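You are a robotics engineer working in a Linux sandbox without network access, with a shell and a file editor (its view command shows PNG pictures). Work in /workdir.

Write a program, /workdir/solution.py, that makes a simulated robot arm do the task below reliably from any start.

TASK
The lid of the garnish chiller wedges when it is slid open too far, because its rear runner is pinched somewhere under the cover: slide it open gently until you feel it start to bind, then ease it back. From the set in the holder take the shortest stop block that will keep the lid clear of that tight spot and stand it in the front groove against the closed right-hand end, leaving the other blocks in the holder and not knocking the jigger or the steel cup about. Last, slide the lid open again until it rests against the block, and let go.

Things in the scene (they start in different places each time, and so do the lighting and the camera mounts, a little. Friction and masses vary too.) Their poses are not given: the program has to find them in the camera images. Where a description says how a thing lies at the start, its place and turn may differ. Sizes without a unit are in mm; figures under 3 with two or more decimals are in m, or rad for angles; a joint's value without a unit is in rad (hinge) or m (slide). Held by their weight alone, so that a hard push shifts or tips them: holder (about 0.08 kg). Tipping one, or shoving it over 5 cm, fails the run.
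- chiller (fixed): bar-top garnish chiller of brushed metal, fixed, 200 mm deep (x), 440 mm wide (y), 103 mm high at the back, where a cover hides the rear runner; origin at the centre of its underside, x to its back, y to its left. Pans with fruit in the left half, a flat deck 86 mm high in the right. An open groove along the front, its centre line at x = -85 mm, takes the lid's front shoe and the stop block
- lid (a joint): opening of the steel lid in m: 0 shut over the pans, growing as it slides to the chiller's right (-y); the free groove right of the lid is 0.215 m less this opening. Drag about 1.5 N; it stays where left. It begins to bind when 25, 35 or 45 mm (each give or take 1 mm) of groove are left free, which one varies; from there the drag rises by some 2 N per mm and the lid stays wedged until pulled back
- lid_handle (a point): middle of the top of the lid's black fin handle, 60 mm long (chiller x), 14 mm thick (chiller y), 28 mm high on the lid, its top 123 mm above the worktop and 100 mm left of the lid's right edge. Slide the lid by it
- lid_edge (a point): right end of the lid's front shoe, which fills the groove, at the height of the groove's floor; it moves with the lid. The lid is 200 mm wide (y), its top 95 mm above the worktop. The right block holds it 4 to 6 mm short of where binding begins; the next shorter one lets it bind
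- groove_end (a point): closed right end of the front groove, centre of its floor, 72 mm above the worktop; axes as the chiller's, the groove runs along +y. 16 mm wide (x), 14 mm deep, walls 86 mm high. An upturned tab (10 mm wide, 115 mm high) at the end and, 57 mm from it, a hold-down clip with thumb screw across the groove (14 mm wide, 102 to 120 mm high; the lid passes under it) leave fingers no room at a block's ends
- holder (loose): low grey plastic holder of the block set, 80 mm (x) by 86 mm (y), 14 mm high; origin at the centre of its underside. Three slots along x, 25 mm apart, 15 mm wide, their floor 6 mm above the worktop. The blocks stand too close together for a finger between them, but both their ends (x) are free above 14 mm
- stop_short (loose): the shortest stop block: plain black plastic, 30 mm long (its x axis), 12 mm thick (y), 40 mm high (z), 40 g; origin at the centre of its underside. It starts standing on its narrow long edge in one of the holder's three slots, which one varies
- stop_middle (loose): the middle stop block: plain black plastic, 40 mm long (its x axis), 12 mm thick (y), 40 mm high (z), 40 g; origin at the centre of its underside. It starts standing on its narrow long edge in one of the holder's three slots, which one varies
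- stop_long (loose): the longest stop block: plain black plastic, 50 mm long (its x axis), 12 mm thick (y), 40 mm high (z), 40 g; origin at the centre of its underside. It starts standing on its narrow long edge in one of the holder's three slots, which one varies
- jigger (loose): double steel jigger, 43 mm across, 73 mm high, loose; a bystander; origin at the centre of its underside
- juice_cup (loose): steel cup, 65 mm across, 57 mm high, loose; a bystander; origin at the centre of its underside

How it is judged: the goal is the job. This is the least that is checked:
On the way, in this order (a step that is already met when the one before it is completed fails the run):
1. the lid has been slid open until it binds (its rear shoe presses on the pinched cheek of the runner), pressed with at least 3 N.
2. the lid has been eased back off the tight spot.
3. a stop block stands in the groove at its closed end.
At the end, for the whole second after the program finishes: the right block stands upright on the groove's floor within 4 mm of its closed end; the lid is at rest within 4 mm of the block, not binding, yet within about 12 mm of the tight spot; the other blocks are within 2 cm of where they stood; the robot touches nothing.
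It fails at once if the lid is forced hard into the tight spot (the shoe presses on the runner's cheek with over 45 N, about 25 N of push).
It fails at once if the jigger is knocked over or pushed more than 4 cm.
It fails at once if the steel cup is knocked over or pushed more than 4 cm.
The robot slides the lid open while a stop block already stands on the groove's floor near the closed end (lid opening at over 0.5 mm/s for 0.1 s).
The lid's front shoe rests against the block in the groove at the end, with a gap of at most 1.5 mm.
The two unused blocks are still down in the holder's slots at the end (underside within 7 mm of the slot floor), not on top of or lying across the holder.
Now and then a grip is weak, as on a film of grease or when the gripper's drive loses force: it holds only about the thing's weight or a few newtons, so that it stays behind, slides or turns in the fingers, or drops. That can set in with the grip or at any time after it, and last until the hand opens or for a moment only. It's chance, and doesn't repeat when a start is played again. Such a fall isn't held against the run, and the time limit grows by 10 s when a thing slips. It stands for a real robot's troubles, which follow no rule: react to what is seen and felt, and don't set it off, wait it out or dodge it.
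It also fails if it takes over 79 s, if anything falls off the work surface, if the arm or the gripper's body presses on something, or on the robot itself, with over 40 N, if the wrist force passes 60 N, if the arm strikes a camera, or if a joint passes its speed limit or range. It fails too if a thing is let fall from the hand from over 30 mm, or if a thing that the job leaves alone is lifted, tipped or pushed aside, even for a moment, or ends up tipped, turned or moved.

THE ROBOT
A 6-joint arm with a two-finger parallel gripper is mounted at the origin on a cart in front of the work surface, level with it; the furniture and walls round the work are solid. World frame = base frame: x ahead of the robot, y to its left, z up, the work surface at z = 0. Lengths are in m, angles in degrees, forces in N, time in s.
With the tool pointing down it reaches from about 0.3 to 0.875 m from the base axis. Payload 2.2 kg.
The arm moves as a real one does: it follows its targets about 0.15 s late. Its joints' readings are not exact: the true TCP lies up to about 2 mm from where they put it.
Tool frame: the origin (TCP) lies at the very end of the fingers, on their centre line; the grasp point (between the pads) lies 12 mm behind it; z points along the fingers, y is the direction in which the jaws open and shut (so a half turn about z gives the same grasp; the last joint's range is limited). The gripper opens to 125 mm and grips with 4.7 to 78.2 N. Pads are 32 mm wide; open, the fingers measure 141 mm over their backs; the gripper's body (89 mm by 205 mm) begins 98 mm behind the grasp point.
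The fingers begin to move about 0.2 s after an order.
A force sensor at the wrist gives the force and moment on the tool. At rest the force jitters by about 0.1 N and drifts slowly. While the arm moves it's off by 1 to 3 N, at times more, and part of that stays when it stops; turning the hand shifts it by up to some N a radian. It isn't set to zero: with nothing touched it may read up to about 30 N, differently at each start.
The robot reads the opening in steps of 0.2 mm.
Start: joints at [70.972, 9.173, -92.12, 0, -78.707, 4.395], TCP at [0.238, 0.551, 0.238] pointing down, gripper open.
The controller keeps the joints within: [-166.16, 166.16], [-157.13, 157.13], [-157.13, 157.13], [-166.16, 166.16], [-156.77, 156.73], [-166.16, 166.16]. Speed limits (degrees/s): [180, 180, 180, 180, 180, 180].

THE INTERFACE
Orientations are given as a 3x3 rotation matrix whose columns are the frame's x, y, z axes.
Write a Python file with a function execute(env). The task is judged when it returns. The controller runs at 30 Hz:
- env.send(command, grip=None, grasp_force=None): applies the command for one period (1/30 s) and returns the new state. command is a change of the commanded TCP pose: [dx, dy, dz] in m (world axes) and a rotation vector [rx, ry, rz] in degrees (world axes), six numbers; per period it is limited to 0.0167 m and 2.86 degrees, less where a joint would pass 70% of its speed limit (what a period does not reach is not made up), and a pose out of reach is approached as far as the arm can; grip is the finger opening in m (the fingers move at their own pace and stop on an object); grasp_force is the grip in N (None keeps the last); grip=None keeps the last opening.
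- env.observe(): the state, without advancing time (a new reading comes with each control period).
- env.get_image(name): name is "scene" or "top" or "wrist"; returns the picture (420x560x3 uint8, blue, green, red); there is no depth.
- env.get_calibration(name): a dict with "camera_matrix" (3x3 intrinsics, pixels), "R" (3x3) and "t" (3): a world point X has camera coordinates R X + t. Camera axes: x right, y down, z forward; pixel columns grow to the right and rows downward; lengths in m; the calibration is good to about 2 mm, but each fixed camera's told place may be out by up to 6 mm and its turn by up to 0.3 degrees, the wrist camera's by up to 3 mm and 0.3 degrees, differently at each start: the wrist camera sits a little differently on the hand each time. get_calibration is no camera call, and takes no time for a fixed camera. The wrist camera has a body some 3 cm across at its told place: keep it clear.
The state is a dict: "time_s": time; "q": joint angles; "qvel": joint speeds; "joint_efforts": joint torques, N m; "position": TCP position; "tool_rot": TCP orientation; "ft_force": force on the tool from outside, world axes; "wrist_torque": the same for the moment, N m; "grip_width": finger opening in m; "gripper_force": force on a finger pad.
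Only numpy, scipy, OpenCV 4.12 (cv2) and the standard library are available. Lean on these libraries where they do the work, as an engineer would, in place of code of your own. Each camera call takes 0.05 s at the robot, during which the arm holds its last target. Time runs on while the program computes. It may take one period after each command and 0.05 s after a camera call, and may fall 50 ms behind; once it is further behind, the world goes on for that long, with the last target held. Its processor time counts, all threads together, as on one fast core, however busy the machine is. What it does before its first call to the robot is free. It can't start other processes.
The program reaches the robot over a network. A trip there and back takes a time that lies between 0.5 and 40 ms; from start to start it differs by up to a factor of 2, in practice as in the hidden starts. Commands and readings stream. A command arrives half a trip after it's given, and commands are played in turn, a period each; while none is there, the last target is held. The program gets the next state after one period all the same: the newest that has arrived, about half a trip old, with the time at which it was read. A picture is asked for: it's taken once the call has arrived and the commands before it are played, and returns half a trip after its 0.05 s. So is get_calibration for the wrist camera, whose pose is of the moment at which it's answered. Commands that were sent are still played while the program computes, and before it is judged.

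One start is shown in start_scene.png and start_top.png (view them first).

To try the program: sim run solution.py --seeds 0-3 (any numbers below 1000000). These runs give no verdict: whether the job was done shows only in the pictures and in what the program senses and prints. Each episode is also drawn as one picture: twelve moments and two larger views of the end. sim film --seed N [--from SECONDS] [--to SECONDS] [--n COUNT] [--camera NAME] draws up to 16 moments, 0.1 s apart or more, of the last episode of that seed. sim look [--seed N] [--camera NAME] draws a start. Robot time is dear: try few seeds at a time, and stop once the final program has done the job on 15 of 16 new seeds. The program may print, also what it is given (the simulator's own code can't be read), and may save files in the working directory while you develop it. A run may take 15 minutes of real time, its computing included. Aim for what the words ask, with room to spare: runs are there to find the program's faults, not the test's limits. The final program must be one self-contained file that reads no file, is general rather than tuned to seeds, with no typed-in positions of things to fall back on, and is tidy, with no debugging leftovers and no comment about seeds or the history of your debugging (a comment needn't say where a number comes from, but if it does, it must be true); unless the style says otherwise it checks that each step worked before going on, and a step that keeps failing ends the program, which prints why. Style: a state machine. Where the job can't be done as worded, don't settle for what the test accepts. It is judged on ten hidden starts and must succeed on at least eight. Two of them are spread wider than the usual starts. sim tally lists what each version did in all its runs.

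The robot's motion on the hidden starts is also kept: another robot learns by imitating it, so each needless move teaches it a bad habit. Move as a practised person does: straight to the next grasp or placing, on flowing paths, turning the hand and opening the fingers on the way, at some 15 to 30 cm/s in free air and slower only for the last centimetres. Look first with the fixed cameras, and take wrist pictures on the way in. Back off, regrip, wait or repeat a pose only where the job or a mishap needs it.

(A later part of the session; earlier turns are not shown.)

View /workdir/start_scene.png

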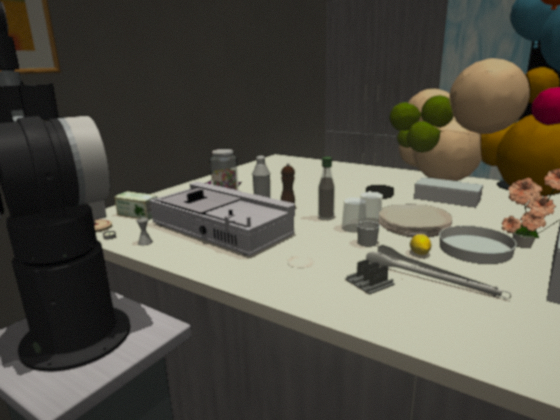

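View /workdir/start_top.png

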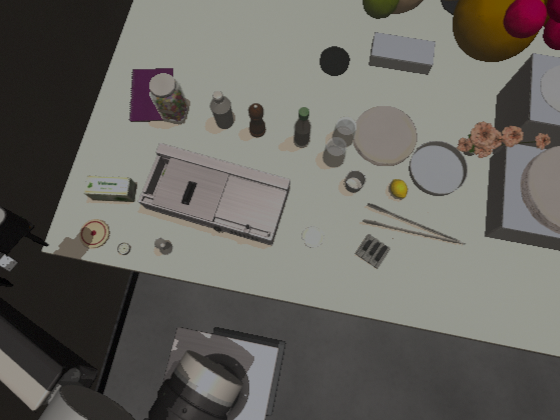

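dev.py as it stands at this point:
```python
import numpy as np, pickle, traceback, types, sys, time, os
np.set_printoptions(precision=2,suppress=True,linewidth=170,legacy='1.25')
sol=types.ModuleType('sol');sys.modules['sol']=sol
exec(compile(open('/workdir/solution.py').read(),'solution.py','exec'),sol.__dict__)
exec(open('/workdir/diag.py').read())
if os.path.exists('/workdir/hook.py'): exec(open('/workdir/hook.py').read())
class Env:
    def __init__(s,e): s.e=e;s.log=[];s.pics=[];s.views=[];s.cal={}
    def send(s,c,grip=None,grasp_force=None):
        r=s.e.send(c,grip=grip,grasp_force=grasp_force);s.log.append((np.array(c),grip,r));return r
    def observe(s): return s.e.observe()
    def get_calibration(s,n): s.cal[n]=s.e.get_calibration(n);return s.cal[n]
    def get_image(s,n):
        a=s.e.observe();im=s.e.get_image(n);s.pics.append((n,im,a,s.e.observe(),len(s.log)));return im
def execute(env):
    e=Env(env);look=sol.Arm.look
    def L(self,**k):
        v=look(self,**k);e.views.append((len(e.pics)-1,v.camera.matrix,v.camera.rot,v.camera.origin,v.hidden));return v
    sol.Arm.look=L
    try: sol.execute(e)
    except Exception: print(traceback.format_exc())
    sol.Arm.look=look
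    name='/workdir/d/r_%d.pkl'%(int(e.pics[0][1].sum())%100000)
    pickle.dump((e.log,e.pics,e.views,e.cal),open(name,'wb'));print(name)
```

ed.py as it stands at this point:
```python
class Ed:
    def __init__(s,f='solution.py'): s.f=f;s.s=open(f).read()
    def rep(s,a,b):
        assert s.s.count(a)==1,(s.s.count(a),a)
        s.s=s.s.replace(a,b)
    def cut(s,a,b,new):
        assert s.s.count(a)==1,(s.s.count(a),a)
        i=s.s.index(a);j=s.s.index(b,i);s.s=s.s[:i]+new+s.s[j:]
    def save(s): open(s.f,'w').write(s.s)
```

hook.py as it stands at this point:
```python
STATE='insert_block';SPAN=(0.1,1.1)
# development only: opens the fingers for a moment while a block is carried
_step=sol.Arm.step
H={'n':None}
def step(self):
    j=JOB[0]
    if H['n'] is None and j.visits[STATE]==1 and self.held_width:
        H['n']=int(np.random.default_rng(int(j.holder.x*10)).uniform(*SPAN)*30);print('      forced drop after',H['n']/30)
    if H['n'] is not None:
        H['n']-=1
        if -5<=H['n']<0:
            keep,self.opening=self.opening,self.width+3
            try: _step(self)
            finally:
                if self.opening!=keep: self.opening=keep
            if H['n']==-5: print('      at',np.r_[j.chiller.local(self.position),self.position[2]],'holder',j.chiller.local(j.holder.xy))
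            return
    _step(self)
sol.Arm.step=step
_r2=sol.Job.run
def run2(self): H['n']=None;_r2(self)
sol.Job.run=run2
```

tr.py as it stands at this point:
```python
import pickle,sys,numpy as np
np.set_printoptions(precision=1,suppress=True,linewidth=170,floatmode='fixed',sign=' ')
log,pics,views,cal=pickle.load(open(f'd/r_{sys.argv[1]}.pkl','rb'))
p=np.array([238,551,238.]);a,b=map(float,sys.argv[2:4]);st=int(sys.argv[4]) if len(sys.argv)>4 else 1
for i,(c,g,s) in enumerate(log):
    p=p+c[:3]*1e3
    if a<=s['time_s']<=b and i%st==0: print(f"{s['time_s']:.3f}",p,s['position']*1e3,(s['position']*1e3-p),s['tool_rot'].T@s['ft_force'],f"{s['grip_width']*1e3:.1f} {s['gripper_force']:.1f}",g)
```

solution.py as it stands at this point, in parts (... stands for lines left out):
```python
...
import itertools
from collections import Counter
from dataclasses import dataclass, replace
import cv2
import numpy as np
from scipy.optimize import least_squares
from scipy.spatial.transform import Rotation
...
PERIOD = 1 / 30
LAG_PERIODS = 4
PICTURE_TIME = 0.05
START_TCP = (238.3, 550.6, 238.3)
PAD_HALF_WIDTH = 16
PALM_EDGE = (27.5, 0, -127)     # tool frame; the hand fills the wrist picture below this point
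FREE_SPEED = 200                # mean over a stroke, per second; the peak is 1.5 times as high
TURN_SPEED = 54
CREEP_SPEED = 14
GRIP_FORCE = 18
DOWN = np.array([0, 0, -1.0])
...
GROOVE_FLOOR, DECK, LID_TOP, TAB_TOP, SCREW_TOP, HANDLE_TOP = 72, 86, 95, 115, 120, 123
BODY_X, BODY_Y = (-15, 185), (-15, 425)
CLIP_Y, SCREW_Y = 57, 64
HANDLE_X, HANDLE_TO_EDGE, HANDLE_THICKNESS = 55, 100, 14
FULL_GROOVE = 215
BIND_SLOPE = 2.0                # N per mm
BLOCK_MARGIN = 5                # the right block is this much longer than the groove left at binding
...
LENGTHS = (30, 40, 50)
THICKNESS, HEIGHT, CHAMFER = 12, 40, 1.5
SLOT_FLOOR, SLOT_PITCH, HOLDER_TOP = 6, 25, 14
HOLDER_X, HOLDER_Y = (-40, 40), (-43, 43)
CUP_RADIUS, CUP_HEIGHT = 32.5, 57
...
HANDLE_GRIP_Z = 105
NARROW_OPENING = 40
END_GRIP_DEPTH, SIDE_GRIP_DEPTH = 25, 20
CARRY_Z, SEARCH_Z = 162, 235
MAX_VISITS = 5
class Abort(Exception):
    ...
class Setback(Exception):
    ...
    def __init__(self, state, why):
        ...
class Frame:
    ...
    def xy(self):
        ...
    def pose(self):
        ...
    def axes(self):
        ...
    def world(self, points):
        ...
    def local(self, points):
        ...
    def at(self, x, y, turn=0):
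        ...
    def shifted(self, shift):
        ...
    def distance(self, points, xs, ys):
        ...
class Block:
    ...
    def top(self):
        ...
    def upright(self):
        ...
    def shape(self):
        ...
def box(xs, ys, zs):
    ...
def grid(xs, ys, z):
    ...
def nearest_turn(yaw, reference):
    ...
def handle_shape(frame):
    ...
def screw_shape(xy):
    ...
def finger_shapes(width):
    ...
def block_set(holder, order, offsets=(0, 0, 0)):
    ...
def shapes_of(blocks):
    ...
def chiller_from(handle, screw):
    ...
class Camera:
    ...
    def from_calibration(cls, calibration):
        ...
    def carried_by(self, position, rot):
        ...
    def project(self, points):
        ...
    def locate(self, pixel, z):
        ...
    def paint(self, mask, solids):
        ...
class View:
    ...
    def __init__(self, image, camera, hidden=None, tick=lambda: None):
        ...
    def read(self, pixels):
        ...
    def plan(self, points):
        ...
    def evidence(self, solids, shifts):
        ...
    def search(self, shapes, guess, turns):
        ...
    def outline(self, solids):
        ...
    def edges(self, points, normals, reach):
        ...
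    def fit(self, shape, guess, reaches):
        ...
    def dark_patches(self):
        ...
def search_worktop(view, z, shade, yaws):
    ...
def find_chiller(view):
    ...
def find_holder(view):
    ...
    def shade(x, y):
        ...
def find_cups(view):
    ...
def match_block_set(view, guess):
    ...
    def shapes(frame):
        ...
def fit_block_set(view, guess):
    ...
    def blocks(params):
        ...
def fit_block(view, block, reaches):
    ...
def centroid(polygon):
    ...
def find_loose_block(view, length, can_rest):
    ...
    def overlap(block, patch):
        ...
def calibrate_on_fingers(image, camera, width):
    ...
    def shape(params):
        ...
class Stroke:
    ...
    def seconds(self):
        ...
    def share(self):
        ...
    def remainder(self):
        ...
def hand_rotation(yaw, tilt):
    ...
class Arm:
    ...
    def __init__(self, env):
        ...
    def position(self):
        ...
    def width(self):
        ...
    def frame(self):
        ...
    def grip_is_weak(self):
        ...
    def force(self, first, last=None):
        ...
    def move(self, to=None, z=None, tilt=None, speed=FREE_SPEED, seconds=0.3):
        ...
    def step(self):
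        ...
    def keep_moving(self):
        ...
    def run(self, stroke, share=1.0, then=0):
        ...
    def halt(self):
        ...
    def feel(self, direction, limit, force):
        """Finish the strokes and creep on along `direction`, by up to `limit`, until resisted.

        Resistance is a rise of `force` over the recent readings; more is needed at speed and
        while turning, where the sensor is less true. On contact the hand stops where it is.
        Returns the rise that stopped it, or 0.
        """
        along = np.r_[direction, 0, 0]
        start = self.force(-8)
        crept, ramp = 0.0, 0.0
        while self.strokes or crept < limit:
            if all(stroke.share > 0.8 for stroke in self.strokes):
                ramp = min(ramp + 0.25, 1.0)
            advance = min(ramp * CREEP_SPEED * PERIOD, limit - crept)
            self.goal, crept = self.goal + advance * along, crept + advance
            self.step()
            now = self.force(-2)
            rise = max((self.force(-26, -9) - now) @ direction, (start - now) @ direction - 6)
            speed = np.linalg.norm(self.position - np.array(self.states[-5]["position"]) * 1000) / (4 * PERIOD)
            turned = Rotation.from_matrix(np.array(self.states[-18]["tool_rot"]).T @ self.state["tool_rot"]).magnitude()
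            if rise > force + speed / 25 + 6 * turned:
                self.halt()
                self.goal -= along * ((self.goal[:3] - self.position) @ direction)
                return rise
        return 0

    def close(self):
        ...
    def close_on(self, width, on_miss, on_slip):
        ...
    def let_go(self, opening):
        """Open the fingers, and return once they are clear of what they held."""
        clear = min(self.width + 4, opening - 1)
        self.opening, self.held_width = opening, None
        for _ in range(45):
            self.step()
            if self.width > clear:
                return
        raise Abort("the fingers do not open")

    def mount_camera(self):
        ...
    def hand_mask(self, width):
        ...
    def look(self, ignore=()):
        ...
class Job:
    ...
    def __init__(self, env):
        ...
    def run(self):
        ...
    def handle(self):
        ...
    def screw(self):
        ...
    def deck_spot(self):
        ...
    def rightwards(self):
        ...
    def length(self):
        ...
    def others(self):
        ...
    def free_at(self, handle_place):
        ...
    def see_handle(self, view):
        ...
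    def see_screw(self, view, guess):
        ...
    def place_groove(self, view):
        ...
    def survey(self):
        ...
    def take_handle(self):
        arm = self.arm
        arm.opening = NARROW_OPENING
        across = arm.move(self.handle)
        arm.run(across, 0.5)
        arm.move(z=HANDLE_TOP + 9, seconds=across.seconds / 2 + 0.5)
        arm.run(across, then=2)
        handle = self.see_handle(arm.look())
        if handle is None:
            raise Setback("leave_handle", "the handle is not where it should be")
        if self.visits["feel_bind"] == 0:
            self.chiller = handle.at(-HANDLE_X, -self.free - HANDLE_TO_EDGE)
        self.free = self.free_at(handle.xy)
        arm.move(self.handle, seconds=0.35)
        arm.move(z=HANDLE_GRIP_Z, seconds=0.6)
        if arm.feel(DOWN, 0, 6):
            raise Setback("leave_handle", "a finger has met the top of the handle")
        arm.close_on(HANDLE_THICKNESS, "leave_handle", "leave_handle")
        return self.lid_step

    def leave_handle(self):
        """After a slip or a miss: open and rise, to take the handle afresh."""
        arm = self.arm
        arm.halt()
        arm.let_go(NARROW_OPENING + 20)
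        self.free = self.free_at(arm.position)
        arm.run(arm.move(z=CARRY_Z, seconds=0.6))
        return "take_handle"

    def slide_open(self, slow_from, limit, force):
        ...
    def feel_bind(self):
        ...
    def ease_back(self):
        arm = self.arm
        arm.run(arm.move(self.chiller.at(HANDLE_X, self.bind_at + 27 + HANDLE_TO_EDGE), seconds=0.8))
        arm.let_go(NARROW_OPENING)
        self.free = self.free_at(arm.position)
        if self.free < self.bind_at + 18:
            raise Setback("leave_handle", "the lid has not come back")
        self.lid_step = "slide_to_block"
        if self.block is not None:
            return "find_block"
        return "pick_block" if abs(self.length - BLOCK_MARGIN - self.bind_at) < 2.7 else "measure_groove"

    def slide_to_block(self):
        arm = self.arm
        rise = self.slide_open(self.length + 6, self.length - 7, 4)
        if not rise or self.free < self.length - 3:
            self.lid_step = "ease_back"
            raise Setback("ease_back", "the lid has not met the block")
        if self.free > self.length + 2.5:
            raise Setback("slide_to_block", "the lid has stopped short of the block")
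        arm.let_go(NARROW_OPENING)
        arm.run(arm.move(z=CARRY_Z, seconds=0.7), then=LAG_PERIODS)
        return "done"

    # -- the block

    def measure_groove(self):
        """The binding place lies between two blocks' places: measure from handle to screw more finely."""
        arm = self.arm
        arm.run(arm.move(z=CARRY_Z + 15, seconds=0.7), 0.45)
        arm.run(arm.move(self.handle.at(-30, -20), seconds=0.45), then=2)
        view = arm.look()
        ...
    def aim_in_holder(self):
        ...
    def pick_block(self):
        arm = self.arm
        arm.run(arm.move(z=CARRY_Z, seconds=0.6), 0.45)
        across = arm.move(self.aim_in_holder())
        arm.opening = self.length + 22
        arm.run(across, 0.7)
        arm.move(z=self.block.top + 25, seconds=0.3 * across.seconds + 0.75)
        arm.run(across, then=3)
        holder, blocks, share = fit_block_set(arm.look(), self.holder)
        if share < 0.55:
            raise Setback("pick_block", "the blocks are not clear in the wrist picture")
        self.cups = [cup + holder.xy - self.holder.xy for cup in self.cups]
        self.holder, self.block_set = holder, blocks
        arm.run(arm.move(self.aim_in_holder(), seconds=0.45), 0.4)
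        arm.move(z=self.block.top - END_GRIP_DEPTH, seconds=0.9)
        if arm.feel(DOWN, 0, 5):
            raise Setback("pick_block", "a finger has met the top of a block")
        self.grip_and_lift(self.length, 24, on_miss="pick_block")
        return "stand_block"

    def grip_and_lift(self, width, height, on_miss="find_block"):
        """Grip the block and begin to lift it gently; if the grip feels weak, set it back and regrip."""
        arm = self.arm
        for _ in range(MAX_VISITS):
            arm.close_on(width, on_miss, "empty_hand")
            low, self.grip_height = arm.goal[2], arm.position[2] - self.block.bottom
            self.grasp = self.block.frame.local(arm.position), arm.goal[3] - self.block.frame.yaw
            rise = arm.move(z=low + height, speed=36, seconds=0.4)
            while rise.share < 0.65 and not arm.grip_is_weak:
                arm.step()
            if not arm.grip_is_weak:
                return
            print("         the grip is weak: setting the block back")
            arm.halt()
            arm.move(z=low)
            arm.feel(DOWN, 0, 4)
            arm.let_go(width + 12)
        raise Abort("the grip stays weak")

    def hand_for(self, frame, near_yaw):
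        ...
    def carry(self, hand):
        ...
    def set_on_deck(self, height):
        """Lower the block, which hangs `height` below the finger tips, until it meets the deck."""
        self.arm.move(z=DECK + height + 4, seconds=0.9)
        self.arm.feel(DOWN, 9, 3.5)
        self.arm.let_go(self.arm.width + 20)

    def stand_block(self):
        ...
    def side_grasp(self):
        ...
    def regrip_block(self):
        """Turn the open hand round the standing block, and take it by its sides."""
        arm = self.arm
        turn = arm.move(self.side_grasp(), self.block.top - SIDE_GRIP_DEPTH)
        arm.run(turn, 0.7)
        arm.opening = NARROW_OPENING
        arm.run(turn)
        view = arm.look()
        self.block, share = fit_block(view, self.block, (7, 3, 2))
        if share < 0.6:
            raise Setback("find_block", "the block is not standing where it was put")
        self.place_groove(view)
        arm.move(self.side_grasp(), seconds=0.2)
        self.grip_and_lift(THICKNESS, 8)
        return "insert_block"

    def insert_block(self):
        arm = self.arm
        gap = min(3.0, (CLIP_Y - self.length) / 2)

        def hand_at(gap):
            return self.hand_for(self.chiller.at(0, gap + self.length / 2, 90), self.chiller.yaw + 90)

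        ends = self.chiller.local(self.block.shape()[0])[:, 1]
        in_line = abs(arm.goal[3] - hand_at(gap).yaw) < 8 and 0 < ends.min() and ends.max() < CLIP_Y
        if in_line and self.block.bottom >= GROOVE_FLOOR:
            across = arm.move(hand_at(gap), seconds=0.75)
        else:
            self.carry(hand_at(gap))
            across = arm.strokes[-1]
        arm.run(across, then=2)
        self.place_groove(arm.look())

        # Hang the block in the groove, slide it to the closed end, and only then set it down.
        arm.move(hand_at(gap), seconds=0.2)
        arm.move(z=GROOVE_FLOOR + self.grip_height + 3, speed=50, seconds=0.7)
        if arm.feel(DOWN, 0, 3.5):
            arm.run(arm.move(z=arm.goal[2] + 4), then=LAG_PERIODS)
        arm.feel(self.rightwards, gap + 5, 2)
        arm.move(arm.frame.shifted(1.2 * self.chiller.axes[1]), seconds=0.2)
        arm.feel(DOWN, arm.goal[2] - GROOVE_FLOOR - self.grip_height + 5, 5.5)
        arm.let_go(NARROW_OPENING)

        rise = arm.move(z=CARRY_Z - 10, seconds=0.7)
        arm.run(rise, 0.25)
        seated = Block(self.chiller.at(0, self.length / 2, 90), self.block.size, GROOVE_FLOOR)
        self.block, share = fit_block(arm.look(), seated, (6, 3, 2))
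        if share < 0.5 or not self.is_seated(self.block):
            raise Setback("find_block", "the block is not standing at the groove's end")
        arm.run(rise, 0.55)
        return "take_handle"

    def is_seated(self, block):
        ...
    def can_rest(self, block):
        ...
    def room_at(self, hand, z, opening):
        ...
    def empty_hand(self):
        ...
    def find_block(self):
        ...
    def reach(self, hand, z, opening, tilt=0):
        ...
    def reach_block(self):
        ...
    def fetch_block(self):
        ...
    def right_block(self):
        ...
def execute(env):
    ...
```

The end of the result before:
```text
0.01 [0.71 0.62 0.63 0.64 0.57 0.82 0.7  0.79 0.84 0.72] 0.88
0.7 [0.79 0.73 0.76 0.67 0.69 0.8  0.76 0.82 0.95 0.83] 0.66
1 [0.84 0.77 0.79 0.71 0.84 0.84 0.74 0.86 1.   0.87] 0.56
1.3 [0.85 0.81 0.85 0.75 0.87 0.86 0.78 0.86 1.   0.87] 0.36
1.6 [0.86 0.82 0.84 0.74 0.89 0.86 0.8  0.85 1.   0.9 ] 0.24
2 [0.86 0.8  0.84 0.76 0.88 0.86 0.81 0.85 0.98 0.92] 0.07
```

```bash
cd /workdir; F="grep -v -e calibrate -e survey"
cat > hook.py <<'E'
_eb=sol.Job.ease_back
sol.Job.ease_back=lambda self:(_eb(self),'measure_groove')[1]
_ib=sol.Job.insert_block
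def ib(self):
    r=_ib(self)
    if self.visits['insert_block']==1: raise sol.Setback('find_block','forced')
    return r
sol.Job.insert_block=ib
E
sim run dev.py --seeds 22,24,25 | $F; rm hook.py; sim run dev.py --seeds 26-27 | $F
cat > pl.py <<'E'
import pickle,sys,numpy as np,cv2
log,pics,views,cal=pickle.load(open(f'd/r_{sys.argv[1]}.pkl','rb'))
t=np.array([s['time_s'] for c,g,s in log]);p=np.array([s['position'] for c,g,s in log])*1e3
yaw=np.degrees(np.unwrap([np.arctan2(s['tool_rot'][1,0],s['tool_rot'][0,0]) for c,g,s in log]))
v=np.linalg.norm(np.gradient(p,t,axis=0),axis=1);w=np.array([s['grip_width'] for c,g,s in log])*1e3
im=np.full((760,1800,3),255,np.uint8);X=t*1800/t[-1]
for k in range(0,351,50): cv2.line(im,(0,730-2*k),(1800,730-2*k),(225,)*3);cv2.putText(im,str(k),(0,728-2*k),0,.4,(0,0,0))
for k in range(int(t[-1])): cv2.putText(im,str(k),(int(k*1800/t[-1]),750),0,.4,(0,0,0))
for y,c in((v,(0,0,255)),(p[:,2],(255,0,0)),(abs(np.gradient(yaw,t)),(0,160,0)),(w,(150,150,150))): cv2.polylines(im,[np.c_[X,730-2*y].astype(np.int32)],False,c,1,cv2.LINE_AA)
for x in pics: cv2.circle(im,(int(x[2]['time_s']*1800/t[-1]),20),4,(0,0,0),-1)
cv2.imwrite('m.png',im)
E
python3 pl.py $(ls -t d/r_* | head -1 | tr -dc 0-9)
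```

View /workdir/m.png

```text
seed 22: ran (29.81 s, 0.38 s of it while the program computed)
  peaks (forces smoothed over 0.04 s; joint_speed as a share of its limit): {'wrist_N': 11.65, 'joint_speed': 0.53}
  printed:
      0.2 s  take_handle
          fit see_handle [-0.37  0.35  0.5 ] 0.99
      3.8 s  feel_bind
          feel slide_open 4.9 [ 55.78 124.95 105.6 ]
             the lid binds with 27.4 mm of groove free
      7.4 s  ease_back
      8.4 s  measure_groove
          fit see_handle [ 0.52  0.13 -0.01] 1.0
          fit see_screw [0.13 3.36] 1.0
             the lid binds with 23.8 mm of groove free
      9.4 s  pick_block
          fit fit_block_set [ 0.76 -0.39  0.87 -0.27  0.41] 0.87
     13.2 s  stand_block
          feel set_on_deck 4.3 [ 52.34  19.35 101.51]
     16.0 s  regrip_block
          fit fit_block [ 0.86 -0.37  1.12] 1.0
          fit see_screw [-0.3  -0.55] 1.0
     18.4 s  insert_block
          fit see_screw [0.35 0.02] 1.0
          feel insert_block 3.4 [-0.86 18.55 94.57]
          feel insert_block 6.6 [ 1.22 18.95 91.99]
          fit fit_block [ 1.9  -0.42  0.86] 0.82
             setback: forced
     21.9 s  find_block
          loose (Block(frame=Frame(x=478.2156739443424, y=-85.35374046408563, yaw=92.44690805893188), size=(30, 12, 40), bottom=72), 0.8846072855518814) 0.25
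     23.2 s  take_handle
          fit see_handle [ 0.03  0.21 -0.34] 1.0
     26.2 s  slide_to_block
          feel slide_open 4.5 [ 55.56 130.11 105.7 ]
    Done: the lid rests against the 30 mm block.
          bind 23.8363621610483 free 30.114550944146856 q [ -17.   -7. -118.   -0.  -79. -100.] [ 71.  24. -93.   0. -57.  44.] err [ 0.86 -0.08 -0.67]
    /workdir/d/r_23274.pkl
seed 24: ran (30.07 s, 0.28 s of it while the program computed)
  peaks (forces smoothed over 0.04 s; joint_speed as a share of its limit): {'wrist_N': 11.28, 'joint_speed': 0.53}
  printed:
      0.2 s  take_handle
          fit see_handle [ 0.51 -0.98  0.27] 1.0
      4.1 s  feel_bind
          feel slide_open 5.3 [ 55.75 132.57 105.63]
             the lid binds with 35.2 mm of groove free
      7.0 s  ease_back
      8.1 s  measure_groove
          fit see_handle [-0.69  0.61 -0.14] 1.0
          fit see_screw [-0.17  0.84] 1.0
             the lid binds with 34.5 mm of groove free
      9.0 s  pick_block
          fit fit_block_set [ 1.03 -0.15  0.45  0.44  0.94] 0.93
     13.3 s  stand_block
          feel set_on_deck 4.4 [ 56.03  24.52 101.83]
     16.4 s  regrip_block
          fit fit_block [ 0.46 -0.36  0.6 ] 1.0
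          fit see_screw [ 0.   -0.44] 1.0
     18.8 s  insert_block
          fit see_screw [0.21 0.04] 1.0
          feel insert_block 3.6 [-0.93 19.66 94.54]
          feel insert_block 6.9 [ 1.19 20.03 92.09]
          fit fit_block [ 1.94 -0.58  0.02] 0.91
             setback: forced
     22.3 s  find_block
          loose (Block(frame=Frame(x=485.23301269456795, y=-143.7525946121868, yaw=90.18816224665439), size=(40, 12, 40), bottom=72), 0.8945508618174226) 0.12
     23.6 s  take_handle
          fit see_handle [-0.51  0.    0.01] 1.0
     26.5 s  slide_to_block
          feel slide_open 4.3 [ 55.69 140.46 105.73]
    Done: the lid rests against the 40 mm block.
          bind 34.45278490230797 free 40.460431087690864 q [ -28.   -5. -115.   -0.  -79. -103.] [ 71.  11. -93.   0. -54.  67.] err [ 0.82  0.02 -0.69]
    /workdir/d/r_23326.pkl
seed 25: ran (30.17 s, 0.26 s of it while the program computed)
  peaks (forces smoothed over 0.04 s; joint_speed as a share of its limit): {'wrist_N': 11.29, 'joint_speed': 0.52}
  printed:
      0.2 s  take_handle
          fit see_handle [-0.35 -0.31  0.03] 1.0
      3.9 s  feel_bind
          feel slide_open 5.0 [ 56.36 140.81 105.73]
             the lid binds with 43.3 mm of groove free
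      6.7 s  ease_back
      7.8 s  measure_groove
          fit see_handle [ 0.7  -0.7   0.12] 1.0
          fit see_screw [ 0.05 -0.2 ] 1.0
             the lid binds with 43.5 mm of groove free
      8.7 s  pick_block
          fit fit_block_set [ 0.96 -0.04  0.62 -0.24  0.18] 0.97
     12.9 s  stand_block
          feel set_on_deck 0 [51.39 29.13 99.05]
     16.3 s  regrip_block
          fit fit_block [ 0.02 -0.23  0.34] 1.0
          fit see_screw [-0.07 -0.37] 1.0
     18.7 s  insert_block
          fit see_screw [0.45 0.07] 1.0
          feel insert_block 3.7 [ 0.03 24.87 94.68]
          feel insert_block 5.8 [ 0.83 25.35 91.36]
          fit fit_block [ 1.22 -0.72  0.21] 0.88
             setback: forced
     22.3 s  find_block
          loose (Block(frame=Frame(x=545.3537225633088, y=-62.66647190644192, yaw=86.69681236183843), size=(50, 12, 40), bottom=72), 0.9209128602216746) 0.21
     23.6 s  take_handle
          fit see_handle [ 0.5  -0.16  0.09] 1.0
     26.5 s  slide_to_block
          feel slide_open 4.8 [ 55.69 150.42 105.77]
    Done: the lid rests against the 50 mm block.
          bind 43.46919634361009 free 50.4232514283882 q [ -18.   -1. -116.   -0.  -79.  -90.] [ 71.  21. -91.   0. -54.  84.] err [ 0.84  0.01 -0.6 ]
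    /workdir/d/r_44493.pkl
seed 22 drawn, picture: /workdir/pics/film_59_22.png
seed 24 drawn, picture: /workdir/pics/film_59_24.png
seed 25 drawn, picture: /workdir/pics/film_59_25.png
3 run
seed 26: ran (27.22 s, 0.12 s of it while the program computed)
  peaks (forces smoothed over 0.04 s; joint_speed as a share of its limit): {'wrist_N': 13.99, 'joint_speed': 0.52}
  printed:
      0.2 s  take_handle
          fit see_handle [-0.39 -0.55  0.34] 1.0
      3.7 s  feel_bind
          feel slide_open 5.2 [ 56.04 124.85 105.61]
             the lid binds with 27.4 mm of groove free
      7.0 s  ease_back
      8.1 s  pick_block
          fit fit_block_set [-0.33 -1.76  0.44  0.06 -0.81] 1.0
     12.1 s  stand_block
          feel set_on_deck 4.6 [ 56.19  19.49 101.71]
     14.9 s  regrip_block
          fit fit_block [ 0.04 -0.27  1.3 ] 1.0
          fit see_screw [-0.    1.68] 1.0
     17.2 s  insert_block
          fit see_screw [-0.07  0.05] 1.0
          feel insert_block 4.2 [-0.88 18.61 94.29]
          feel insert_block 7.1 [ 1.   19.02 91.47]
          fit fit_block [ 1.06 -0.73  0.65] 0.95
     20.8 s  take_handle
          fit see_handle [-0.23  0.71 -0.13] 0.94
     23.7 s  slide_to_block
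          feel slide_open 4.8 [ 55.54 130.58 105.52]
    Done: the lid rests against the 30 mm block.
          bind 27.428118545257526 free 30.577808022612317 q [ -22.   -9. -123.   -0.  -79.  -96.] [ 71.  10. -93.   0. -53.  40.] err [ 0.8   0.17 -0.75]
    /workdir/d/r_49523.pkl
seed 27: ran (27.38 s, 0.23 s of it while the program computed)
  peaks (forces smoothed over 0.04 s; joint_speed as a share of its limit): {'wrist_N': 13.46, 'joint_speed': 0.52}
  printed:
      0.2 s  take_handle
          fit see_handle [-0.95 -0.1   0.51] 1.0
      3.9 s  feel_bind
          feel slide_open 5.5 [ 55.5  133.13 105.58]
             the lid binds with 35.9 mm of groove free
      6.5 s  ease_back
      7.6 s  pick_block
          fit fit_block_set [ 0.51 -0.89  0.87 -0.69  0.48] 0.84
     11.9 s  stand_block
          feel set_on_deck 4.7 [ 51.6   24.67 101.5 ]
     15.1 s  regrip_block
          fit fit_block [ 0.53 -0.13  0.72] 0.81
          fit see_screw [-0.13 -0.3 ] 1.0
     17.4 s  insert_block
          fit see_screw [ 0.18 -0.16] 1.0
          feel insert_block 2.8 [-0.01 19.81 95.05]
          feel insert_block 7.4 [ 0.87 20.39 91.86]
          fit fit_block [ 0.95 -0.18  0.36] 0.74
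     21.0 s  take_handle
          fit see_handle [-0.45  0.66 -0.05] 0.94
     23.8 s  slide_to_block
          feel slide_open 4.3 [ 55.47 140.3  105.55]
    Done: the lid rests against the 40 mm block.
          bind 35.85777438529938 free 40.3029989417725 q [ -24.  -11. -126.   -0.  -79.  -89.] [ 71.  17. -93.   0. -55.  76.] err [ 0.82  0.15 -0.73]
    /workdir/d/r_4978.pkl
seed 26 drawn, picture: /workdir/pics/film_61_26.png
seed 27 drawn, picture: /workdir/pics/film_61_27.png
2 run
```

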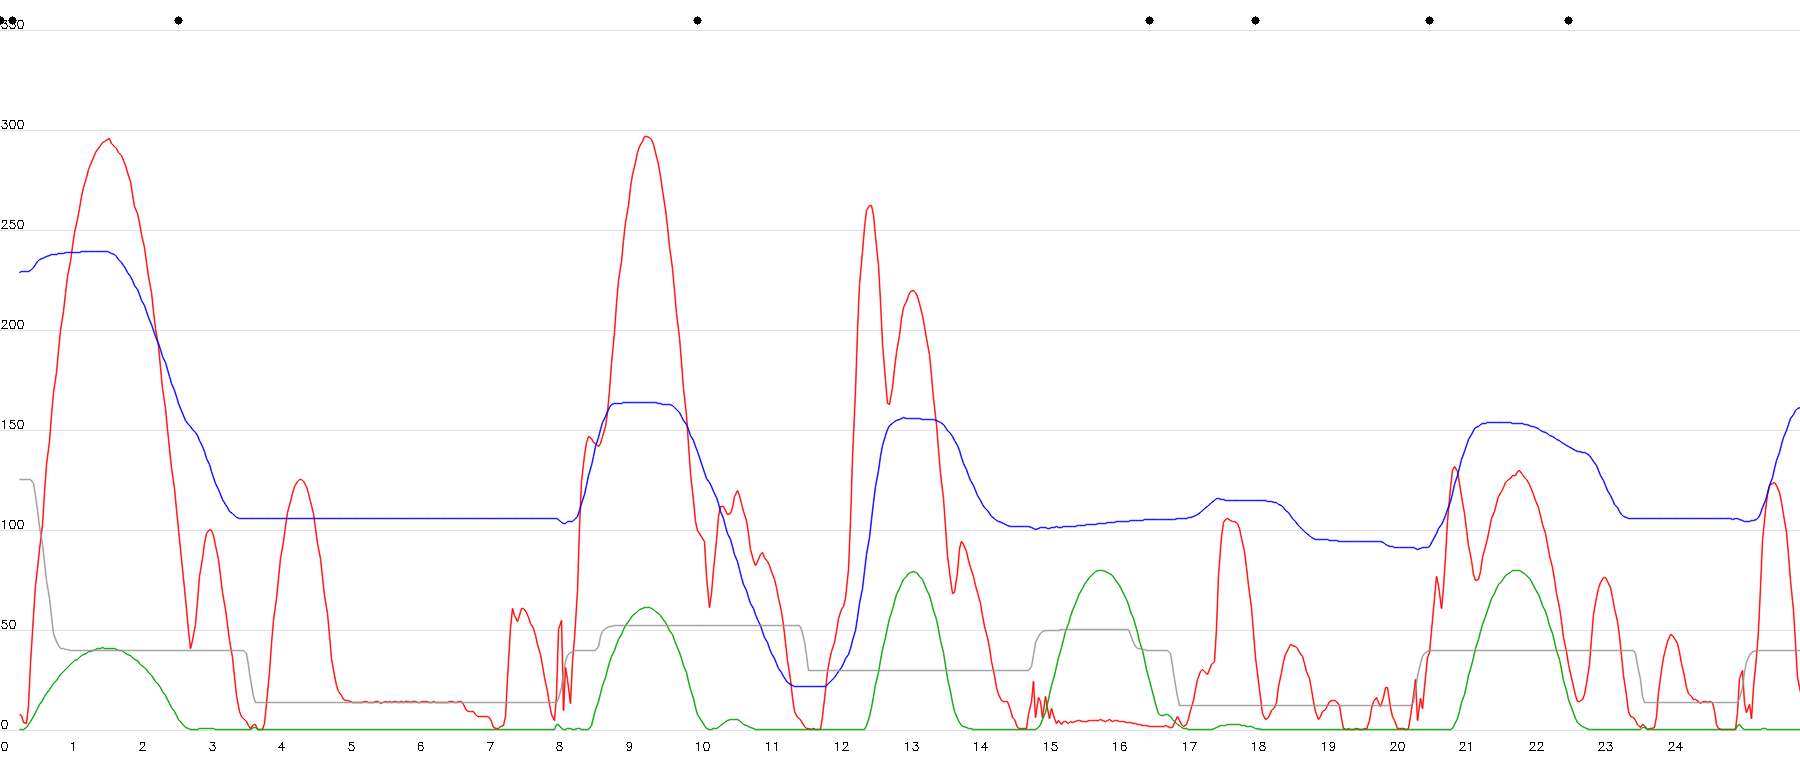

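```bash
cd /workdir; cat > cl.py <<'E'
import pickle,glob,numpy as np,sys,os
np.set_printoptions(precision=1,suppress=True,linewidth=190,floatmode='fixed',sign=' ')
for f in sorted(glob.glob('d/r_*.pkl'),key=os.path.getmtime)[-int(sys.argv[1]):]:
    log=pickle.load(open(f,'rb'))[0];p=np.array([s['position'] for c,g,s in log])*1e3
    cmd=np.array([238.3,550.6,238.3])+np.cumsum([c[:3] for c,g,s in log],0)*1e3
    k=[i for i,(c,g,s) in enumerate(log) if p[i,2]<24 and s['gripper_force']>5][0]
    R=log[k][2]['tool_rot'];d=(p-cmd[k])@R;F=np.array([s['ft_force'] for c,g,s in log])@R
    yaw=np.degrees([np.arctan2(s['tool_rot'][:,0]@R[:,1],s['tool_rot'][:,0]@R[:,0]) for c,g,s in log])
    dn=[max(i for i in range(k) if p[i,2]>z) for z in(55,48,40,30)];up=[min(i for i in range(k,len(p)) if p[i,2]>z) for z in(24,29,38,46,61,75)]
    print(f[2:],'down x',d[dn,0],'y',d[dn[1],1].round(1),'yaw',yaw[dn[1]].round(1),'| at',d[k,:2],'| up x',d[up,0],'F',np.abs(F[k:up[3]]-F[k-3]).max(0))
E
python3 cl.py 22
```

```text
r_47163.pkl down x [-0.0  0.0  0.1 -0.0] y -0.2 yaw 0.0 | at [ 0.3 -0.4] | up x [-0.6 -0.9 -0.7 -1.3 -1.0 -0.3] F [ 0.9  0.9  2.1]
r_47586.pkl down x [ 0.1  0.1  0.1  0.1] y 0.1 yaw -0.0 | at [ 0.1  0.5] | up x [-0.0 -0.0  0.0 -0.1  0.0  0.1] F [ 1.1  1.1  2.5]
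r_96738.pkl down x [ 0.2  0.4  0.5  0.3] y 0.2 yaw 0.0 | at [ 0.3 -0.4] | up x [-0.8 -1.1 -1.0 -1.6 -1.1 -0.4] F [ 1.9  0.5  2.9]
r_87365.pkl down x [-0.0  0.0  0.0  0.0] y -0.2 yaw -0.0 | at [-0.0 -0.5] | up x [-0.2 -0.3 -0.2 -0.3 -0.3 -0.2] F [ 1.3  1.5  3.1]
r_42885.pkl down x [-0.2 -0.1 -0.1 -0.0] y 0.7 yaw -0.0 | at [-0.1  0.5] | up x [ 0.3  0.4  0.3  0.5  0.4  0.1] F [ 1.0  1.0  2.2]
r_13429.pkl down x [-0.2 -0.0  0.3  0.1] y -0.1 yaw -0.0 | at [ 0.5 -0.4] | up x [-0.9 -1.2 -1.2 -1.8 -1.3 -0.7] F [ 0.9  0.6  2.7]
r_8629.pkl down x [-0.1  0.0  0.1 -0.0] y -0.1 yaw 0.0 | at [ 0.3 -0.4] | up x [-0.9 -1.1 -1.1 -1.7 -1.2 -0.4] F [ 0.7  0.8  2.5]
r_13520.pkl down x [ 0.6  0.5  0.3  0.1] y -1.2 yaw 0.0 | at [ 0.2 -0.5] | up x [-0.5 -0.7 -0.6 -0.9 -0.7 -0.1] F [ 0.6  0.6  2.7]
r_17923.pkl down x [ 1.3  1.2  0.6  0.2] y -1.1 yaw -0.0 | at [ 0.4 -0.5] | up x [-0.8 -1.0 -1.1 -1.8 -1.2 -0.5] F [ 0.8  0.6  2.0]
r_13127.pkl down x [ 0.3  0.1  0.2  0.0] y -0.4 yaw -0.0 | at [ 0.2 -0.5] | up x [-0.6 -0.9 -0.8 -1.2 -0.9 -0.4] F [ 0.7  1.9  2.4]
r_90992.pkl down x [ 1.2  0.9  0.4  0.1] y -1.0 yaw 0.1 | at [ 0.2 -0.5] | up x [-0.7 -1.0 -0.8 -1.3 -1.0 -0.3] F [ 0.9  0.7  2.4]
r_95600.pkl down x [ 0.1  0.1  0.1 -0.0] y -0.1 yaw 0.0 | at [ 0.2 -0.5] | up x [-0.6 -1.0 -0.8 -1.2 -0.9 -0.5] F [ 0.8  1.0  2.6]
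r_14714.pkl down x [ 0.8  0.9  0.5  0.1] y -1.3 yaw -0.0 | at [ 0.3 -0.4] | up x [-0.8 -1.0 -0.9 -1.4 -1.0 -0.2] F [ 1.2  1.2  4.1]
r_23634.pkl down x [ 0.0  0.0  0.1  0.0] y -0.2 yaw -0.0 | at [ 0.2 -0.5] | up x [-0.4 -0.6 -0.5 -0.9 -0.7 -0.3] F [ 0.5  0.9  3.1]
r_83815.pkl down x [ 0.4  0.1  0.0  0.1] y 0.2 yaw 0.0 | at [-0.0  0.6] | up x [ 0.2  0.4  0.3  0.5  0.4  0.2] F [ 1.2  1.1  2.2]
r_64194.pkl down x [-0.1 -0.1  0.1  0.0] y -0.0 yaw 0.0 | at [ 0.1 -0.5] | up x [-0.6 -0.9 -0.7 -1.1 -0.8 -0.4] F [ 0.8  1.0  2.6]
r_88408.pkl down x [-0.0  0.0  0.3  0.1] y 0.1 yaw 0.0 | at [ 0.4 -0.4] | up x [-0.9 -1.1 -1.0 -1.7 -1.2 -0.2] F [ 1.2  0.7  3.1]
r_23274.pkl down x [-0.1  0.2  0.4  0.2] y 0.0 yaw 0.0 | at [ 0.4 -0.4] | up x [-0.8 -1.1 -0.9 -1.6 -1.2 -0.3] F [ 0.9  1.1  2.0]
r_23326.pkl down x [ 0.6  0.5  0.2  0.1] y -1.3 yaw 0.0 | at [ 0.2 -0.6] | up x [-0.5 -0.9 -0.6 -1.1 -0.8 -0.4] F [ 1.4  1.0  2.5]
r_44493.pkl down x [ 0.4  0.3  0.1  0.1] y -1.6 yaw -0.0 | at [ 0.1 -0.6] | up x [-0.1 -0.2 -0.1 -0.3 -0.3 -0.2] F [ 0.5  1.3  2.7]
r_4978.pkl down x [-0.0  0.0  0.1  0.0] y -0.2 yaw 0.0 | at [ 0.1 -0.5] | up x [-0.4 -0.6 -0.5 -0.7 -0.6 -0.3] F [ 1.2  1.1  1.8]
r_49523.pkl down x [ 1.4  1.1  0.6  0.3] y -0.7 yaw -0.0 | at [ 0.4 -0.5] | up x [-0.9 -1.1 -1.2 -1.8 -1.3 -0.7] F [ 0.7  1.2  2.3]
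```

```bash
cd /workdir; python3 - <<'E'
from ed import Ed
e=Ed()
e.cut("            speed = np.linalg.norm(self.position -","            turned =","            trailing = np.linalg.norm(self.sent[:3] - self.position)\n")
e.rep("force + speed / 25 + 6 * turned","force + 0.3 * trailing + 6 * turned")
e.rep('''        """Open the fingers, and return once they are clear of what they held."""
        clear = min(self.width + 4, opening - 1)
        self.opening, self.held_width = opening, None
        for _ in range(45):
            self.step()
            if self.width > clear:
                return
''','''        """Open the fingers until they are clear of what they held. Returns where the hand left it."""
        held, place = self.width, self.position
        self.opening, self.held_width = opening, None
        for _ in range(45):
            self.step()
            if self.width < held + 0.5:
                place = self.position
            if self.width > min(held + 4, opening - 1):
                return place
''')
e.rep("""        arm.let_go(NARROW_OPENING)
        self.free = self.free_at(arm.position)
""","""        self.free = self.free_at(arm.let_go(NARROW_OPENING))
""")
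e.rep("""        arm.let_go(NARROW_OPENING + 20)
        self.free = self.free_at(arm.position)
""","""        self.free = self.free_at(arm.let_go(NARROW_OPENING + 20))
""")
e.rep("""        arm.opening = NARROW_OPENING
        across = arm.move(self.handle)
""","""        first_time = self.visits["feel_bind"] == 0
        arm.opening = NARROW_OPENING
        across = arm.move(self.handle)
""")
e.rep("""        arm.run(across, then=2)
        handle = self.see_handle""","""        arm.run(across, 1.0 if first_time else 0.8, then=2)
        handle = self.see_handle""")
e.rep('''        if self.visits["feel_bind"] == 0:
''','''        if first_time:
''')
e.rep("arm.run(arm.move(self.aim_in_holder(), seconds=0.45), 0.4)","arm.run(arm.move(self.aim_in_holder(), seconds=0.4), 0.6)")
e.rep("self.grip_and_lift(self.length, 24,","self.grip_and_lift(self.length, 32,")
e.rep("speed=36, seconds=0.4","speed=42, seconds=0.4")
e.rep("""        self.arm.move(z=DECK + height + 4, seconds=0.9)
        self.arm.feel(DOWN, 9, 3.5)
        self.arm.let_go(self.arm.width + 20)
""","""        arm, rest = self.arm, DECK + height
        arm.move(z=rest + 4, seconds=0.9)
        if arm.feel(DOWN, 9, 3.5) and arm.goal[2] > rest + 6:
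            # Either the block has slid down in the fingers or the reading was false: make sure.
            arm.run(arm.move(seconds=0.15))
            arm.feel(DOWN, arm.goal[2] - rest + 5, 3.5)
        arm.let_go(arm.width + 20)
""")
e.rep("arm.run(rise, 0.25)","arm.run(rise, 0.13)")
e.save()
E
cat > probe2.py <<'E'
import pickle
def execute(env):
    im=env.get_image('top');pickle.dump((im,env.get_calibration('top')),open(f'/workdir/d/t_{int(im.sum())}.pkl','wb'))
E
sim run probe2.py --seeds 100-139 | tail -1
cat > t11.py <<'E'
import solution as S,pickle,glob,numpy as np,cv2
from solution import *
T=[pickle.load(open(f,'rb'))['top'] for f in glob.glob('d/g_*.pkl')]+[pickle.load(open(f,'rb')) for f in sorted(glob.glob('d/t_*.pkl'))]
mm=cv2.minMaxLoc;rec=[]
def M(x): r=mm(x);rec.append(r[1]);return r
cv2.minMaxLoc=M
o=[]
for im,c in T:
    v=View(im,Camera.from_calibration(c));rec.clear();ch,free=find_chiller(v);s1=max(rec);rec.clear();h,_=find_holder(v);s2=max(rec)
    handle=ch.at(55,free+100)
    strip=handle.world(grid(np.arange(-12,13)-55,-np.arange(110,256),116));L=cv2.GaussianBlur(v.plan(strip),(0,0),2.5)
    p=L.min(0);k=p.argmin();q=p.copy();q[max(k-12,0):k+13]=999
    im=v.plan(handle.world(grid(np.arange(-25,-95,-1),-np.arange(90,300),116))).clip(0,200)*1.27;im[:6,k+20]=0
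    o.append((q.min()/p[k],round(float(p[k])),round(float(q.min())),round(s1,2),round(s2,2),round(free),round(ch.yaw),round(h.yaw),h.xy,im))
o.sort(key=lambda x:x[0])
for x in o[:10]: print(x[:-1])
print(np.min([x[3:8] for x in o],0),np.max([x[3:8] for x in o],0))
cv2.imwrite('m.png',cv2.resize(np.vstack([np.hstack([x[-1] for x in o[i:i+4]]) for i in range(0,32,4)]).astype(np.uint8),None,fx=2,fy=2))
E
python3 t11.py
```

View /workdir/m.png

```text
40 run
(np.float32(1.3441359), 68, 92, 0.98, 0.97, 128, -11, 25, array([ 448, -286]))
(np.float32(1.4468873), 62, 90, 0.98, 0.97, 139, -8, -5, array([ 364, -331]))
(np.float32(1.4659872), 60, 88, 0.99, 0.96, 127, -3, 25, array([ 397, -310]))
(np.float32(1.4790015), 50, 74, 0.94, 0.96, 154, 1, -20, array([ 409, -331]))
(np.float32(1.4872104), 62, 93, 0.98, 0.96, 150, -5, -25, array([ 463, -388]))
(np.float32(1.4909807), 55, 82, 0.94, 0.93, 181, 11, 15, array([ 505, -175]))
(np.float32(1.5205889), 58, 88, 0.99, 0.97, 153, -10, -5, array([ 454, -301]))
(np.float32(1.5418618), 35, 55, 0.97, 0.96, 191, -11, 45, array([ 562, -172]))
(np.float32(1.5475688), 52, 81, 0.98, 0.95, 130, -10, -35, array([ 400, -364]))
(np.float32(1.610508), 75, 121, 0.98, 0.94, 156, -11, 0, array([ 421, -355]))
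[  0.86   0.9  127.   -12.   -40.  ] [  0.99   0.97 195.    11.    45.  ]
```

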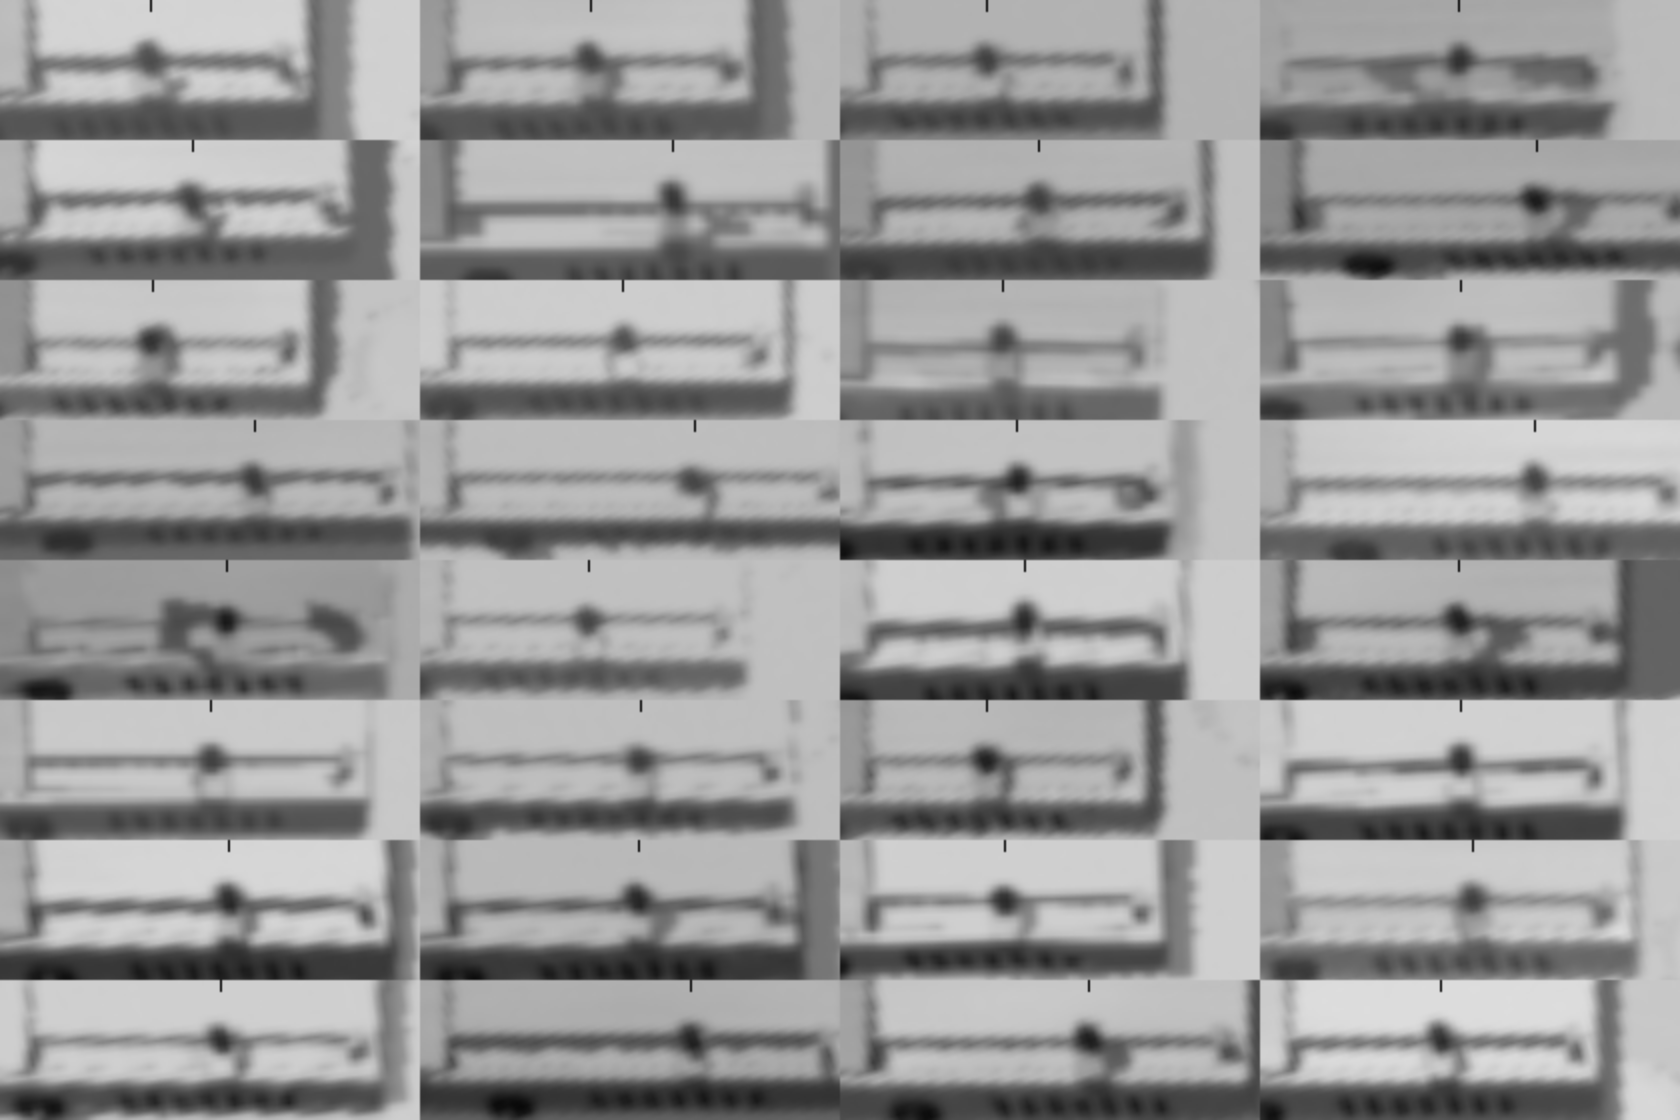

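```bash
cd /workdir; cat > t12.py <<'E'
import solution as S,pickle,glob,numpy as np,cv2
from solution import *
np.set_printoptions(precision=2,suppress=True,legacy='1.25',linewidth=170)
T=[pickle.load(open(f,'rb'))['top'] for f in glob.glob('d/g_*.pkl')]+[pickle.load(open(f,'rb')) for f in sorted(glob.glob('d/t_*.pkl'))]
def two(view,z,shade,yaws,f,truth):
    cell, half = 3, 54
    xs, ys = np.arange(250, 900, cell), np.arange(-700, 600, cell)
    plan = f(view.plan(grid(xs, ys, z)));patch = grid(*[np.arange(-half, half + 1, cell)] * 2, 0);r=None
    for yaw in yaws:
        x, y = np.abs(Frame(0, 0, yaw).local(patch)).transpose(2, 0, 1)
        m=cv2.matchTemplate(plan,cv2.GaussianBlur(shade(x, y).astype(np.float32), (0, 0), 0.8), cv2.TM_CCOEFF_NORMED);r=m if r is None else np.maximum(r,m)
    i,j=int((truth[0]-250-half)/3),int((truth[1]+700-half)/3);a=r[max(i-4,0):i+5,j-4:j+5].max();r[max(i-12,0):i+13,j-12:j+13]=0
    return a,r.max()
A=[];B=[];C=[]
def sh(x, y):
    blocks = (x < 23) & (y < 35) & (np.abs(y - SLOT_PITCH / 2) > 5)
    return np.where(blocks, 0, np.where((x < 41) & (y < 44), 0.4, 1))
for im,c in T:
    v=View(im,Camera.from_calibration(c));ch,free=find_chiller(v);handle=ch.at(55,free+100);h,_=find_holder(v)
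    ys=np.arange(110,300);strip=handle.world(grid(np.arange(-10,11)-55,-ys,116));L=cv2.GaussianBlur(v.plan(strip),(0,0),2.5)
    Lb=cv2.GaussianBlur(v.plan(strip+np.r_[15*handle.axes[0],0]),(0,0),2.5);row=[]
    for e in(0,.3,.5,.7):
        p=(L/Lb**e).min(0);k=int(round(free+36-110));q=p.copy();q[max(k-12,0):k+13]=999;row+=[q.min()/p[k-2:k+3].min()]
    A.append(row)
    fs=(lambda x:x,lambda x:np.log(x+40),lambda x:np.log(x+10))
    B.append([two(v,100,lambda x, y: (x > 39) | (y > 13),range(-50,51,5),f,handle.xy) for f in fs])
    C.append([two(v,25,sh,range(-90,90,5),f,h.xy) for f in fs])
print(np.sort(A,0)[:5])
for X in(np.array(B),np.array(C)): print(X[...,0].min(0),X[...,1].max(0),np.sort(X[...,0]-X[...,1],0)[:3])
E
python3 t12.py
```

```text
[[1.3  1.41 1.42 1.43]
 [1.32 1.43 1.43 1.43]
 [1.34 1.44 1.43 1.44]
 [1.39 1.46 1.47 1.47]
 [1.41 1.48 1.47 1.47]]
[0.86 0.91 0.92] [0.87 0.86 0.86] [[0.11 0.11 0.09]
 [0.12 0.12 0.1 ]
 [0.13 0.12 0.12]]
[0.9  0.86 0.83] [0.81 0.8  0.8 ] [[0.14 0.13 0.1 ]
 [0.15 0.13 0.1 ]
 [0.15 0.13 0.11]]
```

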